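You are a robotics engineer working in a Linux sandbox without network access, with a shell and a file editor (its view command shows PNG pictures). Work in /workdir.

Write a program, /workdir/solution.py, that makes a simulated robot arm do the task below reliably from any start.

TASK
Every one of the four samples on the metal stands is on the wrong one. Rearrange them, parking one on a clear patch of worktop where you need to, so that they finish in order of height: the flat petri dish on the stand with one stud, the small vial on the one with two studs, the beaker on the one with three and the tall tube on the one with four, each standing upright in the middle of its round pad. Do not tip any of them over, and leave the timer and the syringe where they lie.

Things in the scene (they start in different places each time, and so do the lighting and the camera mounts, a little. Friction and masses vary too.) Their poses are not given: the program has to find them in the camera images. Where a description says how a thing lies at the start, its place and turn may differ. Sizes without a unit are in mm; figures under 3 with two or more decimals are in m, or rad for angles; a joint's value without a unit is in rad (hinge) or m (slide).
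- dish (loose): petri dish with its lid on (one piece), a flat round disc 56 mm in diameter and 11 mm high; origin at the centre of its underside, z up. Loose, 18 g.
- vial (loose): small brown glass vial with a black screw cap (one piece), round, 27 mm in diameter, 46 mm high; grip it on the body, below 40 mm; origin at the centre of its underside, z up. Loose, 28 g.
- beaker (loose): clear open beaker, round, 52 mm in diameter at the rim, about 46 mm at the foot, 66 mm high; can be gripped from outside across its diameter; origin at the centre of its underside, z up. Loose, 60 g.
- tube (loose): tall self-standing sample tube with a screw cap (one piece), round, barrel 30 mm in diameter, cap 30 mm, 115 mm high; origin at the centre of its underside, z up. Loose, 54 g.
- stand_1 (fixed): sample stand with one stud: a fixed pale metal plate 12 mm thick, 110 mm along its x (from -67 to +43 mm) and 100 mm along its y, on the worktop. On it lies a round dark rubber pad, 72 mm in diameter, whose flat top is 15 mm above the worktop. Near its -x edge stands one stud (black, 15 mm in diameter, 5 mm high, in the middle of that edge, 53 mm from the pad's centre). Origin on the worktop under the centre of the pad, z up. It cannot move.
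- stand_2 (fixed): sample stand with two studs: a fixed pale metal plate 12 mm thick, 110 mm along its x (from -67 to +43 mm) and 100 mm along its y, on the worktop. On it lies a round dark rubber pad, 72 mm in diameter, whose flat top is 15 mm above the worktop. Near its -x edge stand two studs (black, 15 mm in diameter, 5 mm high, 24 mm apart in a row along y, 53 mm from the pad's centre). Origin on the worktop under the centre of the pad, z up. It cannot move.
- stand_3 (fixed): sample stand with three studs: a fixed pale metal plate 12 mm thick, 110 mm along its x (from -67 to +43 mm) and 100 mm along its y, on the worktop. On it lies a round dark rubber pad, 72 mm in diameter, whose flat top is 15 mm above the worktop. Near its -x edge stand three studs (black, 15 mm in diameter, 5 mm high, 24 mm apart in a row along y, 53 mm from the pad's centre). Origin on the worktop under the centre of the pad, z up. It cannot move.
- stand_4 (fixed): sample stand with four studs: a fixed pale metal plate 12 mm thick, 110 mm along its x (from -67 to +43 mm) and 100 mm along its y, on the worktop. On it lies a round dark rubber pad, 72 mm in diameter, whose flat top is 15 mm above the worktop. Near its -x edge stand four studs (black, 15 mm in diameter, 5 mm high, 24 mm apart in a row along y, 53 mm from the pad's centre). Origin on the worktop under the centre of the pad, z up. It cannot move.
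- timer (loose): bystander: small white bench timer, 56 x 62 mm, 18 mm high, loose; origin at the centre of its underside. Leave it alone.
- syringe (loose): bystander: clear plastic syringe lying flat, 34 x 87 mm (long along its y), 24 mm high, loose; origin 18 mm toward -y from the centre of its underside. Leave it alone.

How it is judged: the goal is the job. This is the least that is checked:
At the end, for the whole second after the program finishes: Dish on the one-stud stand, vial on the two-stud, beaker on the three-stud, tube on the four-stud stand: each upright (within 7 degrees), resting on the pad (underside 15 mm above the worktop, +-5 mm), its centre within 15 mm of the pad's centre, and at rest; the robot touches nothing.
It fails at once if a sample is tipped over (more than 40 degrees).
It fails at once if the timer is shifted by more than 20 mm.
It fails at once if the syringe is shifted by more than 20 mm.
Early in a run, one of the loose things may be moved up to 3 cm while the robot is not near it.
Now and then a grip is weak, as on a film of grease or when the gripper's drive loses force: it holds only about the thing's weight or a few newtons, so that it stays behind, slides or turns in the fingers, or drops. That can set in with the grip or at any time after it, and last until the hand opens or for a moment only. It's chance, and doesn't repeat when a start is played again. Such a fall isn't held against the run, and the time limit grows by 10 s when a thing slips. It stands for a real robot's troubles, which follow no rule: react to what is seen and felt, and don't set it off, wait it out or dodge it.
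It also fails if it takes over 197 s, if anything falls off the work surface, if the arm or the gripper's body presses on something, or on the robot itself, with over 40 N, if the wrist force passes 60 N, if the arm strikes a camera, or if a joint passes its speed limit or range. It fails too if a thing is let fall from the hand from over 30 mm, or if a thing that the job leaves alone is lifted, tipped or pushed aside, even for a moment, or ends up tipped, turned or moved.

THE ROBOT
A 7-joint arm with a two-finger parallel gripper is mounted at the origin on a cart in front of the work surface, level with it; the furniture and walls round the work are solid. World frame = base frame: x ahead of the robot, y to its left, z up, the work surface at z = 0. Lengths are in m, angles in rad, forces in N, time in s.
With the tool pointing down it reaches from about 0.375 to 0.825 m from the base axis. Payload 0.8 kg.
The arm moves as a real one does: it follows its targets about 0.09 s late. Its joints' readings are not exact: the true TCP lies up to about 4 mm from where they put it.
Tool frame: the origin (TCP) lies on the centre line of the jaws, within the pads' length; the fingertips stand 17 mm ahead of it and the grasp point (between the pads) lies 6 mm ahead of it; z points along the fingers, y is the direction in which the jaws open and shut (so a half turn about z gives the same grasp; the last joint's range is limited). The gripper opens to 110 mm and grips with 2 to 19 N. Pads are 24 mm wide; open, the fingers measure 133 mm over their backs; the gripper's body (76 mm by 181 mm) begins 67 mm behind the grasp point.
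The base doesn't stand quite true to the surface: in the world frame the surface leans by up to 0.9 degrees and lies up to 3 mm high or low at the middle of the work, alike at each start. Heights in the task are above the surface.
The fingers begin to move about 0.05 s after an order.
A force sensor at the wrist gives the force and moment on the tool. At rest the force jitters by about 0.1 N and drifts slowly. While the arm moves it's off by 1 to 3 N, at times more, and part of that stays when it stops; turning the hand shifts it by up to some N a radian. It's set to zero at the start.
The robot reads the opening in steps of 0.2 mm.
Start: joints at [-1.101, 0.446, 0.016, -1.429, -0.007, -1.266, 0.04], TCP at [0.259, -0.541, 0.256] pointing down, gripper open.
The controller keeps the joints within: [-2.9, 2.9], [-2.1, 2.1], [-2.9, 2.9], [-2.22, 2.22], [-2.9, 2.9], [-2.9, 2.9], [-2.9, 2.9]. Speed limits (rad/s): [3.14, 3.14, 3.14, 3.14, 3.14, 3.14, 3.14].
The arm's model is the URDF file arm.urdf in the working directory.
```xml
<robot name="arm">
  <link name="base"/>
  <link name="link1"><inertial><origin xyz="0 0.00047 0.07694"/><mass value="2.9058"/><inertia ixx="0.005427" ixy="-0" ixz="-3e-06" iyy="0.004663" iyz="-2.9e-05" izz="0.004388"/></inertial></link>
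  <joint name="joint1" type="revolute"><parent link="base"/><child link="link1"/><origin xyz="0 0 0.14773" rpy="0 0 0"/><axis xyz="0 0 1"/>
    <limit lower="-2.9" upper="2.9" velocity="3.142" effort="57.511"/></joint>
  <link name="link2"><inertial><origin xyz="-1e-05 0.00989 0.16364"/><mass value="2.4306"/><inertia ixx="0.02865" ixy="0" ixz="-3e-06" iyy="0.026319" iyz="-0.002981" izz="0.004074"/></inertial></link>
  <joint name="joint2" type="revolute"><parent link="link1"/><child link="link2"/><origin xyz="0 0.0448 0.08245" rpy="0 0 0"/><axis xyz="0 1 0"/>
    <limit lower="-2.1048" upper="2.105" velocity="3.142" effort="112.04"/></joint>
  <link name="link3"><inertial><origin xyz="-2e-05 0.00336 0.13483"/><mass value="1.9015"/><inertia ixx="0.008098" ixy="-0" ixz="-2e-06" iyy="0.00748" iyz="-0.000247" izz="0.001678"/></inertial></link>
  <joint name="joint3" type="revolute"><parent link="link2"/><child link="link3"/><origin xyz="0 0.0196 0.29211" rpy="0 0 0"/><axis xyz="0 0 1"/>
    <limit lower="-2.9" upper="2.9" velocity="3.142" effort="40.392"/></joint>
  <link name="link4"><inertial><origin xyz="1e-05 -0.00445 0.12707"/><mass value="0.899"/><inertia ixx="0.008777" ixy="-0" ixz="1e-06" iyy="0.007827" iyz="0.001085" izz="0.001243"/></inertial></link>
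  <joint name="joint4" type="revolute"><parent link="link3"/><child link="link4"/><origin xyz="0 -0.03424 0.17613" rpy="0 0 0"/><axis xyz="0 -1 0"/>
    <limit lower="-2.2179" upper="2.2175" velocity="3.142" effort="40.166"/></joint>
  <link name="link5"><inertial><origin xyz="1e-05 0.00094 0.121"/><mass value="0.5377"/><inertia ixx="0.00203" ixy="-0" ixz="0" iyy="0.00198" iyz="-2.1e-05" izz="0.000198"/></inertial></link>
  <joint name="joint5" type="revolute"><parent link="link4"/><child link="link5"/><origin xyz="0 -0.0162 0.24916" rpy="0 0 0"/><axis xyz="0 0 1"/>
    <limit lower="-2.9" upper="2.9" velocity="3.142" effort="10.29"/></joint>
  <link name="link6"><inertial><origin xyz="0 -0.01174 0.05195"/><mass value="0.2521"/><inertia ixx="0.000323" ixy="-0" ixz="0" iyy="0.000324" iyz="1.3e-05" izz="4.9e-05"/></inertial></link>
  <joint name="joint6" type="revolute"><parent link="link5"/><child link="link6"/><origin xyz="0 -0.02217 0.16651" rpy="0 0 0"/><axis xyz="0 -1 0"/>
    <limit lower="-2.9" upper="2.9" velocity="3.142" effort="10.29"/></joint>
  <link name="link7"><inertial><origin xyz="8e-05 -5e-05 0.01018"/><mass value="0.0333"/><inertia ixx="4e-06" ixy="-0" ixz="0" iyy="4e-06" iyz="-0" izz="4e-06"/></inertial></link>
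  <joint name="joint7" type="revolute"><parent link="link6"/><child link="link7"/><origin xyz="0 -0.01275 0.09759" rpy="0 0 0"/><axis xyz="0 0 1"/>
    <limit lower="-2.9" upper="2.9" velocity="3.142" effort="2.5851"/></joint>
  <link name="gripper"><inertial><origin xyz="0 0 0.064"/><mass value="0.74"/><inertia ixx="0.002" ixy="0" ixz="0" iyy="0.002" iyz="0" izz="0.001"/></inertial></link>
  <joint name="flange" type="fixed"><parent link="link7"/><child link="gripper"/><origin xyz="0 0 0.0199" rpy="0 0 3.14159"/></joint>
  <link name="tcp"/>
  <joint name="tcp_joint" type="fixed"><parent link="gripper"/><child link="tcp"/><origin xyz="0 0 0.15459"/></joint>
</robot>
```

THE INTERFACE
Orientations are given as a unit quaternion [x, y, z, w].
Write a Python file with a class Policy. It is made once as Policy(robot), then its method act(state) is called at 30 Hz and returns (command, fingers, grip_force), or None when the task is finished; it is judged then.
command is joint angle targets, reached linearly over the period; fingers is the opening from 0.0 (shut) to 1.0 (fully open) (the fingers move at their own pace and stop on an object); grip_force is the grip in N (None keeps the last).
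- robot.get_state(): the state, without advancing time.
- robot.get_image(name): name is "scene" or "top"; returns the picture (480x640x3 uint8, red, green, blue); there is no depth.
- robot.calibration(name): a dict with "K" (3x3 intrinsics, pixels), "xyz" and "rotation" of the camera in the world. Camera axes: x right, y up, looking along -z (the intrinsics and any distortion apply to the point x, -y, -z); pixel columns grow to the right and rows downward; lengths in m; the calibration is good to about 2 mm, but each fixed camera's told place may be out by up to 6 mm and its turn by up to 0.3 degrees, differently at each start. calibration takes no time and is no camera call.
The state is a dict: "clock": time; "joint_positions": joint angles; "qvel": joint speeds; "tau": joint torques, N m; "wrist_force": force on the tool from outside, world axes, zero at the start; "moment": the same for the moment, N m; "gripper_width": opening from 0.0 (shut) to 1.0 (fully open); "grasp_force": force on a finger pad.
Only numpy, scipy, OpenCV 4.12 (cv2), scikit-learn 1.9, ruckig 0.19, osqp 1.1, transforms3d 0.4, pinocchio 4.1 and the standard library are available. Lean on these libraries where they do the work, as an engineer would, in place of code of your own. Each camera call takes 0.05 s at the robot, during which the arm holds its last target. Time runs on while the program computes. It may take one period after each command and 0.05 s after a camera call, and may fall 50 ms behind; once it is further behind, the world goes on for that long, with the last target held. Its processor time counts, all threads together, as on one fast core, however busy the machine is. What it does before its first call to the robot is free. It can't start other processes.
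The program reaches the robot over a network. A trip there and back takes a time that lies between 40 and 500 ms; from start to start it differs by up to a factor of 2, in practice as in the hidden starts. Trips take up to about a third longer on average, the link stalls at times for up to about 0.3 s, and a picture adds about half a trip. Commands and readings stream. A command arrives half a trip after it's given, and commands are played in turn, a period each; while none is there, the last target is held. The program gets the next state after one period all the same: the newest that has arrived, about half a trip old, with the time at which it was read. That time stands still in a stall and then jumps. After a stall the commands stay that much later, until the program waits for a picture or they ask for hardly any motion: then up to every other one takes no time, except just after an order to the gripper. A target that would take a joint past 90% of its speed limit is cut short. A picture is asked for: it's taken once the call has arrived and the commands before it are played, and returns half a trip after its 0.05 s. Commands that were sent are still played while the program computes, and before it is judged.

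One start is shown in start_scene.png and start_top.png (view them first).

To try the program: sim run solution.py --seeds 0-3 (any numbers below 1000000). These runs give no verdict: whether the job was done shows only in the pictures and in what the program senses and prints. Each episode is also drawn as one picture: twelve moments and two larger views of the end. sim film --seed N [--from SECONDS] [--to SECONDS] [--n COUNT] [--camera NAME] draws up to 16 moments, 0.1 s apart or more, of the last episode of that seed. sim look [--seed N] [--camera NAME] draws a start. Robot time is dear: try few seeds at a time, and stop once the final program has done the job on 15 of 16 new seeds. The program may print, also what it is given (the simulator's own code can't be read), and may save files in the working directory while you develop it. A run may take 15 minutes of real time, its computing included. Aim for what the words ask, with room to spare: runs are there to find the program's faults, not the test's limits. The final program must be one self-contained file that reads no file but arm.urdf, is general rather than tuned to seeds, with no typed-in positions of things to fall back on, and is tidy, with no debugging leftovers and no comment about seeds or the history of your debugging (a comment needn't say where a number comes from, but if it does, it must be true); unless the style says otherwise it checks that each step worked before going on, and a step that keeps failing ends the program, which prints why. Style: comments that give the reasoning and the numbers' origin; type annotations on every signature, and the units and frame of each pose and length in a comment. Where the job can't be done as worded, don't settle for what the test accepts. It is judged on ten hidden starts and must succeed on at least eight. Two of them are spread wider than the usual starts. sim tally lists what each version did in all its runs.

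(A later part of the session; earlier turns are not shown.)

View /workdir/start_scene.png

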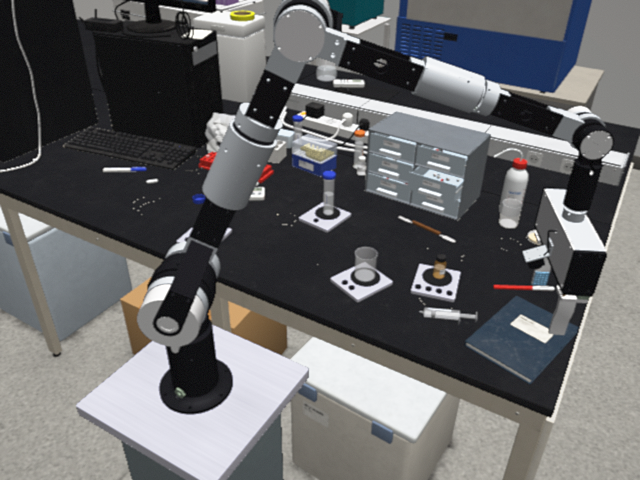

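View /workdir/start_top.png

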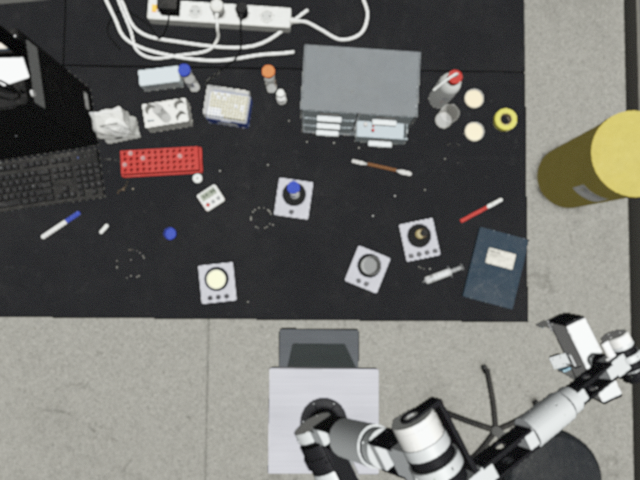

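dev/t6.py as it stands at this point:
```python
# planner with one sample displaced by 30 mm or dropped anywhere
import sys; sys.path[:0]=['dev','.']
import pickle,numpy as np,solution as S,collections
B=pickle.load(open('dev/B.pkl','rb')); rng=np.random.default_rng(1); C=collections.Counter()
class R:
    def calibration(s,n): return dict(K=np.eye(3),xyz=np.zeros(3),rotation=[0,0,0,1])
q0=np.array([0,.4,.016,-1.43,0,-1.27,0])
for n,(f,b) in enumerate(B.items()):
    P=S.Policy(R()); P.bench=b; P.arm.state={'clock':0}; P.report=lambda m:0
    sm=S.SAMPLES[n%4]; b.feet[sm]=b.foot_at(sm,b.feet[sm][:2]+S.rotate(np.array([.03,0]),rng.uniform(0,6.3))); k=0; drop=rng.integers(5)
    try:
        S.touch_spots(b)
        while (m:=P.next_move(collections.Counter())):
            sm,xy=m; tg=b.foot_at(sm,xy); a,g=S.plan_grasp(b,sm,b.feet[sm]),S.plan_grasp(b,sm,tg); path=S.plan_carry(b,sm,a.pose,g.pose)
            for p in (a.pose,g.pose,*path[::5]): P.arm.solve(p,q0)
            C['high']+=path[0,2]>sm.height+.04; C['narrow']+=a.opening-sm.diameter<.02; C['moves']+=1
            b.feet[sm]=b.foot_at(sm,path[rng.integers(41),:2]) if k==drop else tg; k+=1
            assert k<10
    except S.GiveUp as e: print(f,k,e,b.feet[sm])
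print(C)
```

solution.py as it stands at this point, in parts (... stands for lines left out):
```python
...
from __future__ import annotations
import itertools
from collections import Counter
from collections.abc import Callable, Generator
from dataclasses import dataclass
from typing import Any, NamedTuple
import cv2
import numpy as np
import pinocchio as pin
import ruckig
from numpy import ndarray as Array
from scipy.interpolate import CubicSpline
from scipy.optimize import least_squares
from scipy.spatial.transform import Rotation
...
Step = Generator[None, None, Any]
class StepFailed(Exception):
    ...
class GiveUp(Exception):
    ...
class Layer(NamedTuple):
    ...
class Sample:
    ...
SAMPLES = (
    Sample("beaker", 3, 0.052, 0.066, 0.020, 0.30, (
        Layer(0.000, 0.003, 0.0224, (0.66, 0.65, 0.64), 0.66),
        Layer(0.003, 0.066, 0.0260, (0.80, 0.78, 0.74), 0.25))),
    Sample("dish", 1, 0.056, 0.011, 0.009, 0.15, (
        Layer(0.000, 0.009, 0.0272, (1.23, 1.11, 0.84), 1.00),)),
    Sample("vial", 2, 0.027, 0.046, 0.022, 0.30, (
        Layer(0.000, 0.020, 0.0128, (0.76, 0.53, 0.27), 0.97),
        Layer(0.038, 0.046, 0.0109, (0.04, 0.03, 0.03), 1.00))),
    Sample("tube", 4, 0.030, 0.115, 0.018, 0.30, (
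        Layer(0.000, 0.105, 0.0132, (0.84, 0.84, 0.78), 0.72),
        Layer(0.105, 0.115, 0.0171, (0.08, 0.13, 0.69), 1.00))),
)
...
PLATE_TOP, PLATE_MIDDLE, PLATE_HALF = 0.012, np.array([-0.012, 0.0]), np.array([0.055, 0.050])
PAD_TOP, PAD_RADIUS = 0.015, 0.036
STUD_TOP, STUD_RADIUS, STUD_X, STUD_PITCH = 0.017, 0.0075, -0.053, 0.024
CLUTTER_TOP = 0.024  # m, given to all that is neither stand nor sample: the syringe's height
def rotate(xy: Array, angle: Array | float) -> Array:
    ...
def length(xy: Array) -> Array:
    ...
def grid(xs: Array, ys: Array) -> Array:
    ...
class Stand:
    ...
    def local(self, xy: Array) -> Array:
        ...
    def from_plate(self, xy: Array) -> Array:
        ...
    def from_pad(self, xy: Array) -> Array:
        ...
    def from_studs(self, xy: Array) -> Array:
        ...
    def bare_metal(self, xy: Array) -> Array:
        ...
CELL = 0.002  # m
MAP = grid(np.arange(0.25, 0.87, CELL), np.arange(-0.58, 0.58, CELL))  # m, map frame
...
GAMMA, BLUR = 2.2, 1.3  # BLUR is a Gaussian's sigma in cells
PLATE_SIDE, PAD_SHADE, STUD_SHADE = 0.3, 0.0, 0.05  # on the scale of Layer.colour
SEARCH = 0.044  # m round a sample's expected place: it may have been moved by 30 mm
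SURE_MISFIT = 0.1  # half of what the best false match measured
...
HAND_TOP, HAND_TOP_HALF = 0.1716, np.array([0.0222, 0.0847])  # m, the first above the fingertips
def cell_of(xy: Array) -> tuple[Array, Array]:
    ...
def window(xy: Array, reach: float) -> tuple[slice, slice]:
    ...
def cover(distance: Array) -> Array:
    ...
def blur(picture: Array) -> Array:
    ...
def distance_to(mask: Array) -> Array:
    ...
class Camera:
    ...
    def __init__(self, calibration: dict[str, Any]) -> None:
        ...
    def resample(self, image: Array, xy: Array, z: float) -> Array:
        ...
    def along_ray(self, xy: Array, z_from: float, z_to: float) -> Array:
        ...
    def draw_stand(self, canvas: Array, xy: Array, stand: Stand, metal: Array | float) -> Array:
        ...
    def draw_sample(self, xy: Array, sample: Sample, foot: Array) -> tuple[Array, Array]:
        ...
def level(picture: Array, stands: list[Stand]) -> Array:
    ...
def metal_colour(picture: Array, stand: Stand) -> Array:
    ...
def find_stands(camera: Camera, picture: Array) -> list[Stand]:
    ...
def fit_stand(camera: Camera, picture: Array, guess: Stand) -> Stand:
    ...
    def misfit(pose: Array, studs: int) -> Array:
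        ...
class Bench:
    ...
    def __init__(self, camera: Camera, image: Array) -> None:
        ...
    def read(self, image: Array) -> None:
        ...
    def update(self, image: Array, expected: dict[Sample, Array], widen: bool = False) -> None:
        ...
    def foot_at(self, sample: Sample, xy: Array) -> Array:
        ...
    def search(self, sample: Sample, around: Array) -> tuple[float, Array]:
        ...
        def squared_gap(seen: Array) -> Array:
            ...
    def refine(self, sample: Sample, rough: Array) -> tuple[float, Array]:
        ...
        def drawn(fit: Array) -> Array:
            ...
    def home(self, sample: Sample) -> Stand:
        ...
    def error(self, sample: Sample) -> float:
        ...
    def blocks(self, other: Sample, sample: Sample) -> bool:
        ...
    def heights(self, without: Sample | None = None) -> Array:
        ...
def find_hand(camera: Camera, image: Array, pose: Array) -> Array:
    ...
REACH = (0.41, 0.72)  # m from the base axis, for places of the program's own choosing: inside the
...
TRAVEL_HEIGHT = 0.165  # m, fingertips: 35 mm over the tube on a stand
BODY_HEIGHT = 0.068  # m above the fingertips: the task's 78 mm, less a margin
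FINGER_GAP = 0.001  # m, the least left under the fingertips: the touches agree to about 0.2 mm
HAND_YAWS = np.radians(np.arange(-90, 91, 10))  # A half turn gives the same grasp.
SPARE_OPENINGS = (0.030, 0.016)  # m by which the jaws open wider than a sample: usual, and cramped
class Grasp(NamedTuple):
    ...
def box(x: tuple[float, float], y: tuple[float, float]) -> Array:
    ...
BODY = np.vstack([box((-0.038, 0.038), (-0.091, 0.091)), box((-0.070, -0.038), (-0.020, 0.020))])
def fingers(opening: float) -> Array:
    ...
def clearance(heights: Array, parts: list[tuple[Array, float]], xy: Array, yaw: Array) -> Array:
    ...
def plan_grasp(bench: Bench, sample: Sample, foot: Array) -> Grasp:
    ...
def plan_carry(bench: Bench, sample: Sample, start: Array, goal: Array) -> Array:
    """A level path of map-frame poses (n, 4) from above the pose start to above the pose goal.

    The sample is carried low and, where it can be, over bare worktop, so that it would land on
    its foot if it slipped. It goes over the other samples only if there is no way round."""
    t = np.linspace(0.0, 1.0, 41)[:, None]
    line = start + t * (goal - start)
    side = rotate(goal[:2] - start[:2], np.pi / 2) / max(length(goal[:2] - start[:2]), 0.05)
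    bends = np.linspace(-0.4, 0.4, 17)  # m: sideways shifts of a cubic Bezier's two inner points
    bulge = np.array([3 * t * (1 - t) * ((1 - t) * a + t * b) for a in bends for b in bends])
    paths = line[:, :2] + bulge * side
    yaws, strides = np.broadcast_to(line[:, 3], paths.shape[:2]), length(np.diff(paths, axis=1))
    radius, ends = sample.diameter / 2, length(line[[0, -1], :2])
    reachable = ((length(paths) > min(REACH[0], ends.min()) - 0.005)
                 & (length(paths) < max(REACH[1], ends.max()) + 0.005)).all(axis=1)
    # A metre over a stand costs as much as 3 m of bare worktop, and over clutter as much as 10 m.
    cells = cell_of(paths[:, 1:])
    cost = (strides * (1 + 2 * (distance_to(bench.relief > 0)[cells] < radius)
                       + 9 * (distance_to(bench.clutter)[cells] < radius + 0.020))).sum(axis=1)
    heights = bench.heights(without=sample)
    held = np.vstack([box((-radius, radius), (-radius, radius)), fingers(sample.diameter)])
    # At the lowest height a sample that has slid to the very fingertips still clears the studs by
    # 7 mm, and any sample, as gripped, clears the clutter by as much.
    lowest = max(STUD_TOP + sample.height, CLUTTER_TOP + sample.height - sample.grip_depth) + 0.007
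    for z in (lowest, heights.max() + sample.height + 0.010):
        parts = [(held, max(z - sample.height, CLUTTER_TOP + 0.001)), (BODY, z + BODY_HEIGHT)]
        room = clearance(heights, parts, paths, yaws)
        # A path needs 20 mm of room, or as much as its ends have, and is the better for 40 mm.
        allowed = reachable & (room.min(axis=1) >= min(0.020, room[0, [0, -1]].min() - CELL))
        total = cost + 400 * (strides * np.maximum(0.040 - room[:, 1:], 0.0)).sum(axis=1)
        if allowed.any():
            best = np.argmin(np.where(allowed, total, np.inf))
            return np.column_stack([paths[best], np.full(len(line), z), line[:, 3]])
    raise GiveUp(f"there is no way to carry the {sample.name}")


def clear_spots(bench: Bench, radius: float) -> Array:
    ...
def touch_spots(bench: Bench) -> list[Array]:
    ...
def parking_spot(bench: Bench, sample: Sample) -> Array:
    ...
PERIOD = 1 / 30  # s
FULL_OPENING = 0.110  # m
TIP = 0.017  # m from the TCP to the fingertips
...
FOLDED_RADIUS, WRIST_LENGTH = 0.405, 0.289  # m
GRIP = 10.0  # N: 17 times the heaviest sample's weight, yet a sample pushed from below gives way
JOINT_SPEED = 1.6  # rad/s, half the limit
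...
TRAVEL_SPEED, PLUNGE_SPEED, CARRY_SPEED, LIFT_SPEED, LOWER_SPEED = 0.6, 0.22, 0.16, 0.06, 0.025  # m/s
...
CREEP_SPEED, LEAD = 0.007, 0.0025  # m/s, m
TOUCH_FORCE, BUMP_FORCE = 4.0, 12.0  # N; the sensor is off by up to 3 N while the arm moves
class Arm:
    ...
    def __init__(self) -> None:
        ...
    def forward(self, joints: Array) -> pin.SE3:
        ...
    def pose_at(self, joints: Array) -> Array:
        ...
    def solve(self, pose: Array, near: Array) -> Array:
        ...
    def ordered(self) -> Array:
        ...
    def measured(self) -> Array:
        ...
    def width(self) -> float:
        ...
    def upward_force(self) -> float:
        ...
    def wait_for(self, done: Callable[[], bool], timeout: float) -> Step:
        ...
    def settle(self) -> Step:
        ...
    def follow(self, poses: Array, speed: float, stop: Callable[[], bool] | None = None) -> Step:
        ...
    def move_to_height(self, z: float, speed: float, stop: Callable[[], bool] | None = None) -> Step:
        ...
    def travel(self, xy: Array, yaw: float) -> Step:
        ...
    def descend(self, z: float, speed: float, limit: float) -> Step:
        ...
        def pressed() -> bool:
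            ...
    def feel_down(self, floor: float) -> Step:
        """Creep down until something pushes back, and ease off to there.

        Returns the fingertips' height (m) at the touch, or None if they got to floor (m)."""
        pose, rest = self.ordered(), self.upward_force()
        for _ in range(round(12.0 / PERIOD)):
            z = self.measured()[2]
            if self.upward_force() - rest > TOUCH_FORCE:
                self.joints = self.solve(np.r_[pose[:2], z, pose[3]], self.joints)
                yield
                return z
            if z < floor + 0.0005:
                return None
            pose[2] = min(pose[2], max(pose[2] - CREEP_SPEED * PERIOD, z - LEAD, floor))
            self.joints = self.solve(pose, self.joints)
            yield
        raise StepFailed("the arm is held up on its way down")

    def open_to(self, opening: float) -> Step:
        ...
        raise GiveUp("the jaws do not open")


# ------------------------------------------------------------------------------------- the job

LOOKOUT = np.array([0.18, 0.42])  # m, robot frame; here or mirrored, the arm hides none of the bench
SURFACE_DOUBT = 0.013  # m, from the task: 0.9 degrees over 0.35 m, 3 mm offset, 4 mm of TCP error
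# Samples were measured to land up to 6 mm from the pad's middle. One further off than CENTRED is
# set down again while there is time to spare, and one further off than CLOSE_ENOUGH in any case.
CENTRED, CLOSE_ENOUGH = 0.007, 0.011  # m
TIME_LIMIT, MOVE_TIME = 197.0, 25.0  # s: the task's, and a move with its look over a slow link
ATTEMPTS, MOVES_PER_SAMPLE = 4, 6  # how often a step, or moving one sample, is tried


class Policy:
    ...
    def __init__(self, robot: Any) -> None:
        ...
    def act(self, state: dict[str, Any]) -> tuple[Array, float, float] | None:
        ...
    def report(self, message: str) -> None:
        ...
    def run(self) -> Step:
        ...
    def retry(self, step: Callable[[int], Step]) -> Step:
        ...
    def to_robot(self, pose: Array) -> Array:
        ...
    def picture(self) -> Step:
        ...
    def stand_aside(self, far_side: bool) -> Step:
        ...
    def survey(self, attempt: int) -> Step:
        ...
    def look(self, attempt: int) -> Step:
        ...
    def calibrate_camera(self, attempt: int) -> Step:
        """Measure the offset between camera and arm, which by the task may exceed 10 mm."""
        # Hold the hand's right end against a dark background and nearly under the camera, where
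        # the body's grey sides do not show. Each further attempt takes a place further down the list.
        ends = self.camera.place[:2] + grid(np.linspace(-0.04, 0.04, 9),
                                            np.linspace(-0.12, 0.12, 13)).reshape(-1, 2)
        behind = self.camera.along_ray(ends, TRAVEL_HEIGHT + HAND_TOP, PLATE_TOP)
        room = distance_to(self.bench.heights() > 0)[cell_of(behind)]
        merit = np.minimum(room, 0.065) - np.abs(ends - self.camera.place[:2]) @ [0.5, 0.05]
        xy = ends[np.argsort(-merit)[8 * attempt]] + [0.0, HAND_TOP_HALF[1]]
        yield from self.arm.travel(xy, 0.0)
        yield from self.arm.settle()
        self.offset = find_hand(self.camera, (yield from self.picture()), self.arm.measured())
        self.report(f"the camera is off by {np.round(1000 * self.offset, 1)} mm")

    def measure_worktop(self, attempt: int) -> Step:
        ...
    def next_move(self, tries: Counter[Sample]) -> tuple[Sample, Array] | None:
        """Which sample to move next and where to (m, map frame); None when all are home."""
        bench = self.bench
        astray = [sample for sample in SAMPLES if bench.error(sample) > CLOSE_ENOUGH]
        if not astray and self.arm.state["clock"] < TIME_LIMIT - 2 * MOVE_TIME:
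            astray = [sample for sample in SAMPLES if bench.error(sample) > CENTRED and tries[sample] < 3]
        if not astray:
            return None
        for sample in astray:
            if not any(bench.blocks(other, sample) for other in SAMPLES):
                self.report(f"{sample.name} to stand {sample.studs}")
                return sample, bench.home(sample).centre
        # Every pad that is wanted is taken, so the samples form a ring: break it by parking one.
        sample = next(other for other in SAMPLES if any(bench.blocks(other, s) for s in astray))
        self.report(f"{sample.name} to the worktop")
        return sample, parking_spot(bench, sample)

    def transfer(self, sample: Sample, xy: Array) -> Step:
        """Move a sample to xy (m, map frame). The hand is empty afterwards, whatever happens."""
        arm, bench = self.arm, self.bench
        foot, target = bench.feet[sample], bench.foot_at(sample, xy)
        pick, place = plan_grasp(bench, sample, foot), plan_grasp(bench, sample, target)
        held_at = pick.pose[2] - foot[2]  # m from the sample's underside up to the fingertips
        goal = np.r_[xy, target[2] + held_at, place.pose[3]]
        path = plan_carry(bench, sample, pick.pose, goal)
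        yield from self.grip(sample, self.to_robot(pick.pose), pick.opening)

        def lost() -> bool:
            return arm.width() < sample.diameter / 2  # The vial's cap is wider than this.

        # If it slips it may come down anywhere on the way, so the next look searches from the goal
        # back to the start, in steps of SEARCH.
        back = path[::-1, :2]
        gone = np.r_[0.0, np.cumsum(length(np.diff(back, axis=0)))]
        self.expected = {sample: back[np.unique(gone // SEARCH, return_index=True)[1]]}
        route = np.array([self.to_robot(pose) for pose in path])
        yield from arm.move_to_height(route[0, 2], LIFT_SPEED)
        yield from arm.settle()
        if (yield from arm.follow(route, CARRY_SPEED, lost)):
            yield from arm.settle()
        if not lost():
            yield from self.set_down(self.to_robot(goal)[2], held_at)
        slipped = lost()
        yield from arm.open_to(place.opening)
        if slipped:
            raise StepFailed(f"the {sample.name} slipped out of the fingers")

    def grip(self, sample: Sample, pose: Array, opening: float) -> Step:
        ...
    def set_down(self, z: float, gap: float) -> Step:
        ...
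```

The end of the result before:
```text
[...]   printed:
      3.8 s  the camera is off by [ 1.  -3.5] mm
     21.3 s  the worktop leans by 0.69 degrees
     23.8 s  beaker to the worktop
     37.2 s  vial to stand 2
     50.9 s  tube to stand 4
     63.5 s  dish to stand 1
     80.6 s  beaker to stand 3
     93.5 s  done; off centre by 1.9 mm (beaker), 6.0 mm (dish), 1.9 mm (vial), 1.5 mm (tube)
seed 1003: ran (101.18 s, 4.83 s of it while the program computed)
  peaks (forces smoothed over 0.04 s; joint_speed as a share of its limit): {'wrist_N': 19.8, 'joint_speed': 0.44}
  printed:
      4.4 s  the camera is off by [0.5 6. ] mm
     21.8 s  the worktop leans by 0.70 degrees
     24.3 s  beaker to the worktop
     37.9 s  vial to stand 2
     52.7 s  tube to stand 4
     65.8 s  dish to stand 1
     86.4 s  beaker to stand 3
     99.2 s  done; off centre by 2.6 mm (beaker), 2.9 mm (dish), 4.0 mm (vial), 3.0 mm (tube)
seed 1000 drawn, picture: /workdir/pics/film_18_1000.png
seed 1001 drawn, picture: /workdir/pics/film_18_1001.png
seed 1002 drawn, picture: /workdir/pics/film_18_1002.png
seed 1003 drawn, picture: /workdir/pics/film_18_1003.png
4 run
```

```bash
cd /workdir; sim film --seed 1003 --from 68 --to 85 --n 16
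```

View /workdir/pics/film_18_1003.png

```text
picture: /workdir/pics/part_1_1003.png
```

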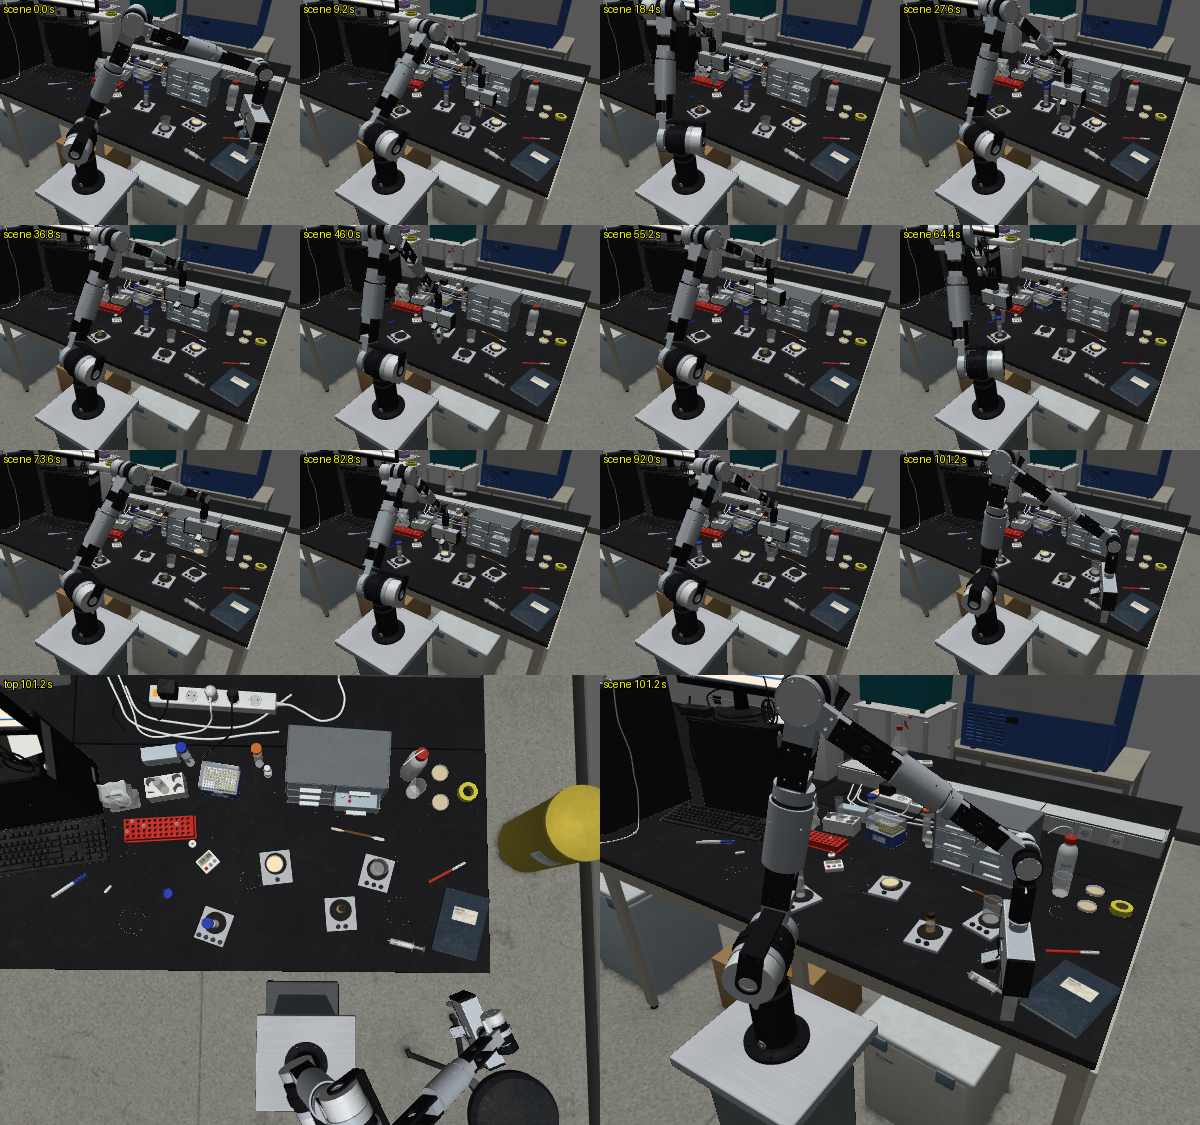

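```bash
cd /workdir; python - <<'E'
s=open('solution.py').read()
def rep(a,b):
    global s
    assert s.count(a)==1,a
    s=s.replace(a,b)
rep('''    for z in (lowest, heights.max() + sample.height + 0.010):
''','''    over = [foot[2] + other.height + sample.height + 0.010
            for other, foot in bench.feet.items() if other != sample]
    for z in [lowest, *sorted(over)]:
''')
rep("It goes over the other samples only if there is no way round.","It goes over other samples, lowest first, only if there is no way round.")
rep('raise StepFailed("the arm is held up on its way down")','raise GiveUp("the arm is held up on its way down")')
rep('''            astray = [sample for sample in SAMPLES if bench.error(sample) > CENTRED and tries[sample] < 3]
''','''            astray = [sample for sample in SAMPLES
                      if bench.error(sample) > CENTRED and tries[sample] < MOVES_PER_SAMPLE // 2]
''')
rep("The hand is empty afterwards, whatever happens.","The hand ends empty even if the move fails.")
open('solution.py','w').write(s)
E
OMP_NUM_THREADS=1 python dev/t6.py && sim run solution.py --seeds 2000-2007 | tee dev/f1.txt | grep -v -e ' to stand' -e 'to the worktop' -e printed -e 'camera is off' -e leans
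```

```text
Counter({'moves': 747, 'high': np.int64(4), 'narrow': 0})
seed 2000: ran (98.65 s, 4.22 s of it while the program computed)
  peaks (forces smoothed over 0.04 s; joint_speed as a share of its limit): {'wrist_N': 21.7, 'joint_speed': 0.44}
     96.8 s  done; off centre by 3.3 mm (beaker), 1.7 mm (dish), 5.7 mm (vial), 4.8 mm (tube)
seed 2001: ran (109.82 s, 5.15 s of it while the program computed)
  peaks (forces smoothed over 0.04 s; joint_speed as a share of its limit): {'wrist_N': 14.38, 'joint_speed': 0.42}
    107.8 s  done; off centre by 2.5 mm (beaker), 1.7 mm (dish), 6.2 mm (vial), 5.9 mm (tube)
seed 2002: ran (104.88 s, 5.5 s of it while the program computed)
  peaks (forces smoothed over 0.04 s; joint_speed as a share of its limit): {'wrist_N': 14.59, 'joint_speed': 0.5}
    103.0 s  done; off centre by 4.1 mm (beaker), 3.1 mm (dish), 0.5 mm (vial), 2.3 mm (tube)
seed 2003: ran (103.18 s, 4.97 s of it while the program computed)
  peaks (forces smoothed over 0.04 s; joint_speed as a share of its limit): {'wrist_N': 12.86, 'joint_speed': 0.41}
    101.5 s  done; off centre by 3.6 mm (beaker), 1.7 mm (dish), 6.3 mm (vial), 1.1 mm (tube)
seed 2004: ran (123.06 s, 6.14 s of it while the program computed)
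  peaks (forces smoothed over 0.04 s; joint_speed as a share of its limit): {'wrist_N': 16.34, 'joint_speed': 0.51}
    121.3 s  done; off centre by 3.8 mm (beaker), 1.7 mm (dish), 2.4 mm (vial), 0.5 mm (tube)
seed 2005: ran (103.33 s, 4.42 s of it while the program computed)
  peaks (forces smoothed over 0.04 s; joint_speed as a share of its limit): {'wrist_N': 17.84, 'joint_speed': 0.5}
    101.4 s  done; off centre by 3.2 mm (beaker), 0.8 mm (dish), 4.0 mm (vial), 1.4 mm (tube)
seed 2006: ran (103.8 s, 6.05 s of it while the program computed)
  peaks (forces smoothed over 0.04 s; joint_speed as a share of its limit): {'wrist_N': 14.59, 'joint_speed': 0.45}
    102.0 s  done; off centre by 2.3 mm (beaker), 2.1 mm (dish), 3.2 mm (vial), 2.0 mm (tube)
seed 2007: ran (92.14 s, 4.58 s of it while the program computed)
  peaks (forces smoothed over 0.04 s; joint_speed as a share of its limit): {'wrist_N': 11.55, 'joint_speed': 0.44}
     90.2 s  done; off centre by 3.3 mm (beaker), 2.9 mm (dish), 4.9 mm (vial), 2.0 mm (tube)
seed 2000 drawn, picture: /workdir/pics/film_26_2000.png
seed 2001 drawn, picture: /workdir/pics/film_26_2001.png
seed 2002 drawn, picture: /workdir/pics/film_26_2002.png
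seed 2003 drawn, picture: /workdir/pics/film_26_2003.png
seed 2004 drawn, picture: /workdir/pics/film_26_2004.png
seed 2005 drawn, picture: /workdir/pics/film_26_2005.png
seed 2006 drawn, picture: /workdir/pics/film_26_2006.png
seed 2007 drawn, picture: /workdir/pics/film_26_2007.png
8 run
```

```bash
cd /workdir; sim run solution.py --seeds 2008-2015 | tee dev/f2.txt | grep -v -e ' to stand' -e 'to the worktop' -e printed -e 'camera is off' -e leans; grep -A12 'seed 2004: ran' dev/f1.txt; sim tally
python - <<'E'
import cv2,glob,numpy as np
t=[]
for s in range(2000,2016):
    im=cv2.imread(sorted(glob.glob(f'pics/film_*_{s}.png'))[-1]); a=im[675+130:675+310,130:490]; b=im[675+130:675+350,600+150:600+500]
    c=np.vstack([cv2.resize(a,(480,240),interpolation=cv2.INTER_CUBIC),cv2.resize(b,(480,300),interpolation=cv2.INTER_CUBIC)]); c=cv2.convertScaleAbs(c,alpha=1.3); cv2.putText(c,str(s),(4,16),0,.55,(0,255,255)); t.append(c)
for n,k in (('m.png',0),('z.png',8)): cv2.imwrite(n,np.vstack([np.hstack(t[k+i:k+i+4]) for i in (0,4)]))
E
```

View /workdir/m.png

View /workdir/z.png

```text
seed 2008: ran (93.52 s, 4.84 s of it while the program computed)
  peaks (forces smoothed over 0.04 s; joint_speed as a share of its limit): {'wrist_N': 18.78, 'joint_speed': 0.5}
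     91.7 s  done; off centre by 2.1 mm (beaker), 0.9 mm (dish), 2.6 mm (vial), 5.2 mm (tube)
seed 2009: ran (107.3 s, 5.57 s of it while the program computed)
  peaks (forces smoothed over 0.04 s; joint_speed as a share of its limit): {'wrist_N': 14.88, 'joint_speed': 0.46}
    105.2 s  done; off centre by 2.6 mm (beaker), 0.6 mm (dish), 4.2 mm (vial), 2.0 mm (tube)
seed 2010: ran (106.81 s, 5.8 s of it while the program computed)
  peaks (forces smoothed over 0.04 s; joint_speed as a share of its limit): {'wrist_N': 20.84, 'joint_speed': 0.51}
    104.7 s  done; off centre by 2.6 mm (beaker), 1.3 mm (dish), 6.3 mm (vial), 4.6 mm (tube)
seed 2011: ran (107.77 s, 5.72 s of it while the program computed)
  peaks (forces smoothed over 0.04 s; joint_speed as a share of its limit): {'wrist_N': 14.11, 'joint_speed': 0.44}
    105.7 s  done; off centre by 3.3 mm (beaker), 4.2 mm (dish), 3.6 mm (vial), 4.9 mm (tube)
seed 2012: ran (107.49 s, 5.82 s of it while the program computed)
  peaks (forces smoothed over 0.04 s; joint_speed as a share of its limit): {'wrist_N': 12.59, 'joint_speed': 0.44}
    105.7 s  done; off centre by 1.1 mm (beaker), 2.0 mm (dish), 4.5 mm (vial), 6.5 mm (tube)
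seed 2013: ran (96.75 s, 5.88 s of it while the program computed)
  peaks (forces smoothed over 0.04 s; joint_speed as a share of its limit): {'wrist_N': 19.19, 'joint_speed': 0.48}
     94.8 s  done; off centre by 1.9 mm (beaker), 1.6 mm (dish), 4.4 mm (vial), 2.6 mm (tube)
seed 2014: ran (105.77 s, 6.01 s of it while the program computed)
  peaks (forces smoothed over 0.04 s; joint_speed as a share of its limit): {'wrist_N': 12.29, 'joint_speed': 0.42}
    104.0 s  done; off centre by 1.9 mm (beaker), 4.7 mm (dish), 4.9 mm (vial), 0.9 mm (tube)
seed 2015: ran (91.92 s, 5.03 s of it while the program computed)
  peaks (forces smoothed over 0.04 s; joint_speed as a share of its limit): {'wrist_N': 14.66, 'joint_speed': 0.45}
     89.7 s  done; off centre by 1.9 mm (beaker), 2.5 mm (dish), 0.8 mm (vial), 5.4 mm (tube)
seed 2008 drawn, picture: /workdir/pics/film_34_2008.png
seed 2009 drawn, picture: /workdir/pics/film_34_2009.png
seed 2010 drawn, picture: /workdir/pics/film_34_2010.png
seed 2011 drawn, picture: /workdir/pics/film_34_2011.png
seed 2012 drawn, picture: /workdir/pics/film_34_2012.png
seed 2013 drawn, picture: /workdir/pics/film_34_2013.png
seed 2014 drawn, picture: /workdir/pics/film_34_2014.png
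seed 2015 drawn, picture: /workdir/pics/film_34_2015.png
8 run
seed 2004: ran (123.06 s, 6.14 s of it while the program computed)
  peaks (forces smoothed over 0.04 s; joint_speed as a share of its limit): {'wrist_N': 16.34, 'joint_speed': 0.51}
  printed:
      5.6 s  the camera is off by [1.5 4. ] mm
     24.0 s  the worktop leans by 0.69 degrees
     26.4 s  beaker to the worktop
     41.3 s  vial to stand 2
     57.8 s  tube to stand 4
     71.0 s  dish to stand 1
     84.3 s  beaker to stand 3
     97.6 s  vial to stand 2
    110.4 s  tube to stand 4
    121.3 s  done; off centre by 3.8 mm (beaker), 1.7 mm (dish), 2.4 mm (vial), 0.5 mm (tube)
version 1, dev/probe0.py: 2 runs, on seeds 0-1; peak wrist force 0 N, highest fall 0 mm, largest shift of a thing to be left alone 0 mm
version 2, dev/probe1.py: 1 runs, on seeds 1; peak wrist force 18 N, highest fall 0 mm, largest shift of a thing to be left alone 0 mm
version 3, dev/run.py: 1 runs, on seeds 1; peak wrist force 16 N, highest fall 0 mm, largest shift of a thing to be left alone 0 mm
version 4, dev/run.py: 4 runs, on seeds 2-5; peak wrist force 34 N, highest fall 0 mm, largest shift of a thing to be left alone 0 mm
version 5, dev/run.py: 6 runs, on seeds 6-11; peak wrist force 19 N, highest fall 18 mm, largest shift of a thing to be left alone 0 mm
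version 6, solution.py: 4 runs, on seeds 1000-1003; peak wrist force 20 N, highest fall 0 mm, largest shift of a thing to be left alone 0 mm
version 7, solution.py as it stands: 16 runs, on seeds 2000-2015; peak wrist force 22 N, highest fall 0 mm, largest shift of a thing to be left alone 0 mm
```

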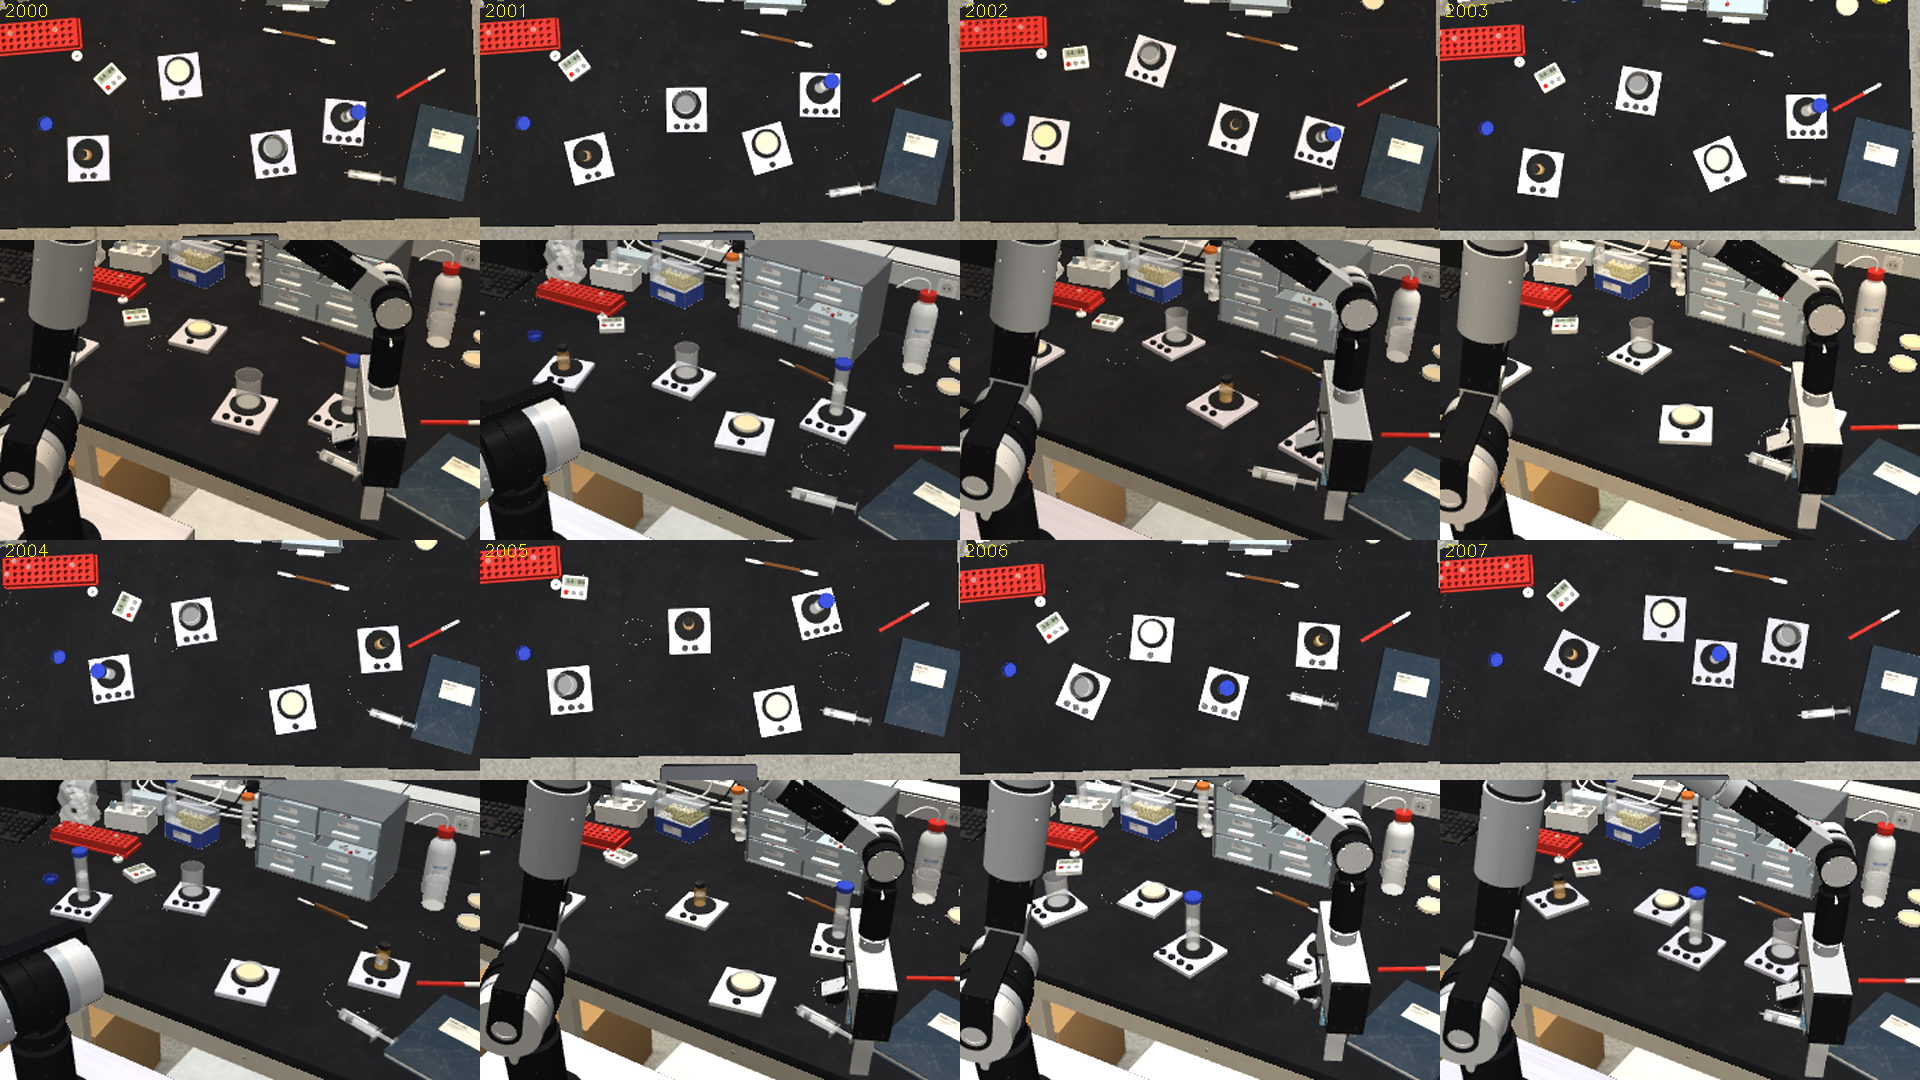

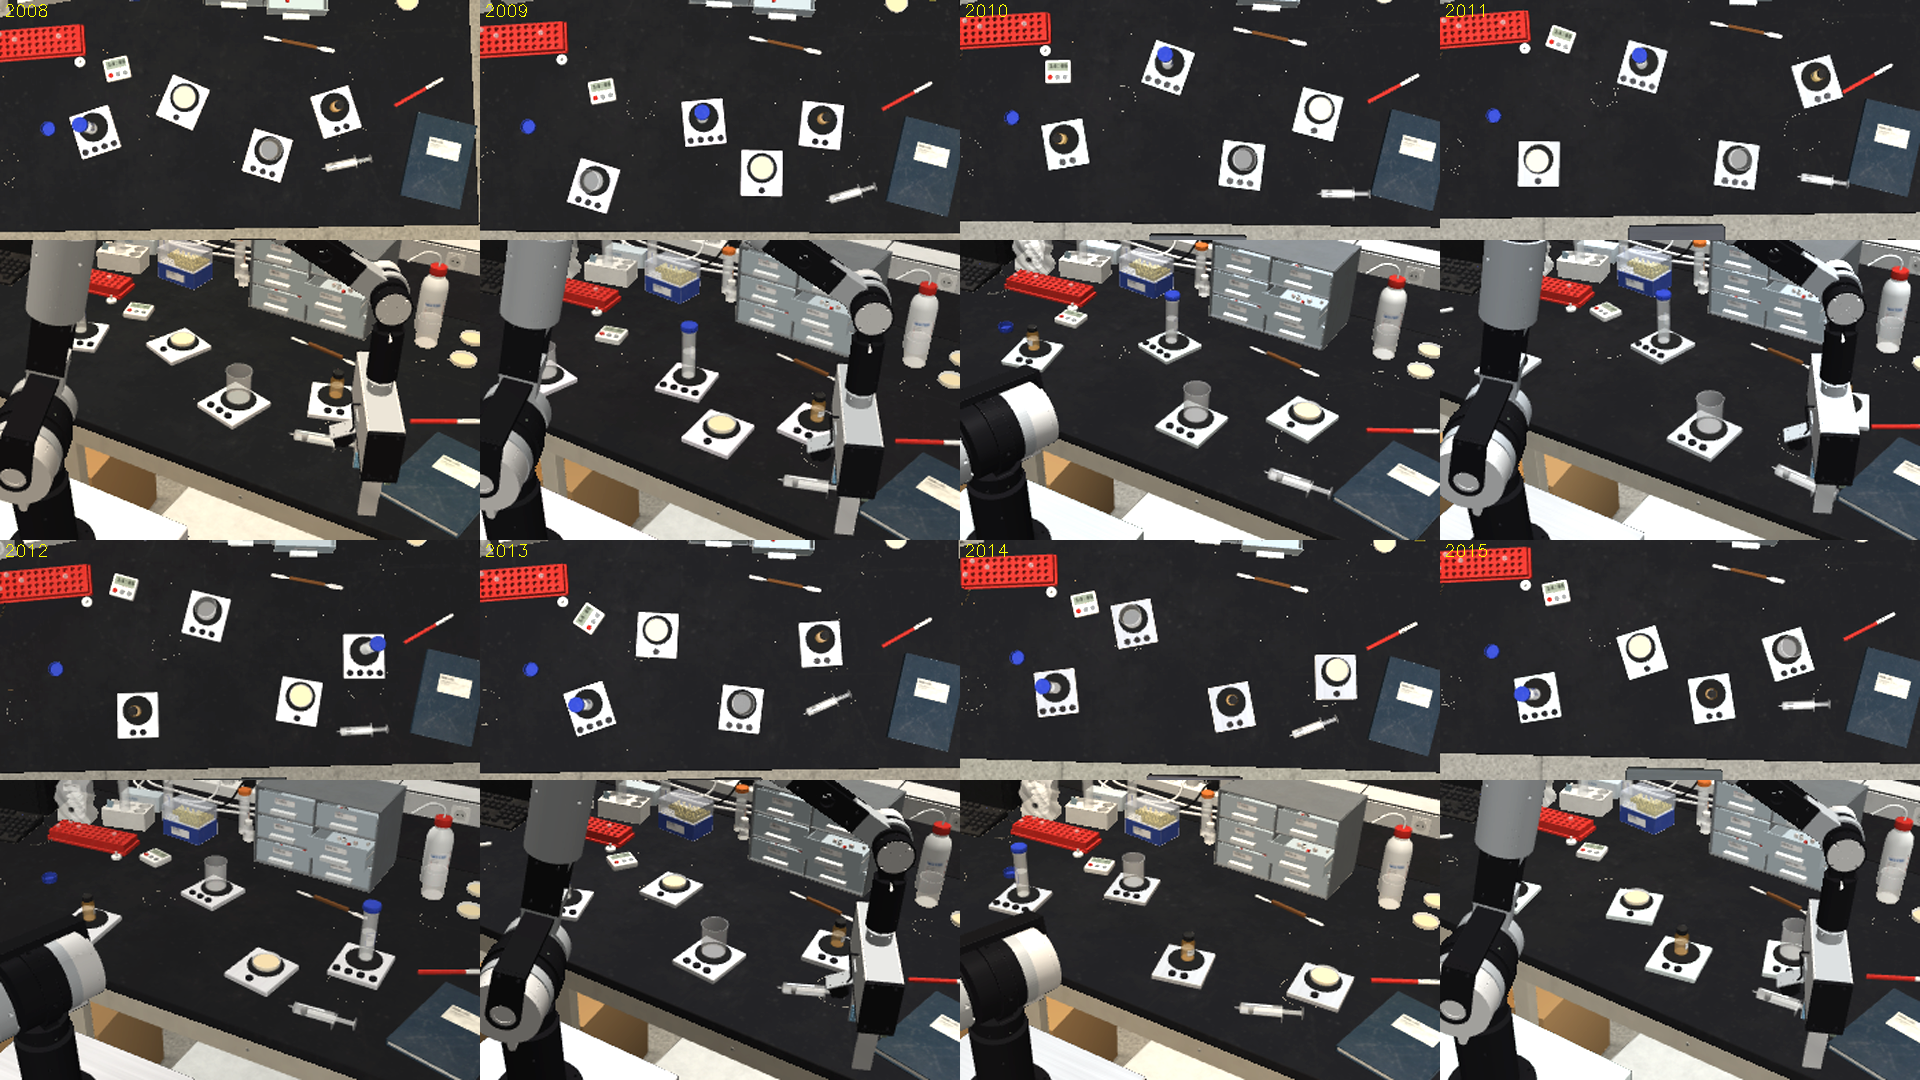

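```bash
cd /workdir; python - <<'E'
import ast,re
s=open('solution.py').read()
a="# Samples were measured to land up to 6 mm from the pad's middle. One further off than CENTRED is"
assert a in s
t=s.replace(a,"# Most samples were measured to land within 6 mm of the pad's middle. One further off than CENTRED is")
print('same code:',ast.dump(ast.parse(s))==ast.dump(ast.parse(t))); open('solution.py','w').write(t)
for r in re.split(r'(?=seed \d+: ran)',open('dev/f1.txt').read()+open('dev/f2.txt').read())[1:]:
    m=re.findall(r'(\w+) to stand',r); print(r[5:9],[x for x in set(m) if m.count(x)>1],end='; ')
E
grep -c -i -e DBG -e seed solution.py; grep -c -e slipped -e weak -e Stopped dev/f1.txt dev/f2.txt
```

```text
same code: True
2000 []; 2001 []; 2002 []; 2003 []; 2004 ['tube', 'vial']; 2005 []; 2006 []; 2007 []; 2008 []; 2009 []; 2010 ['vial']; 2011 []; 2012 []; 2013 []; 2014 ['tube']; 2015 []; 0
dev/f1.txt:0
dev/f2.txt:0
```

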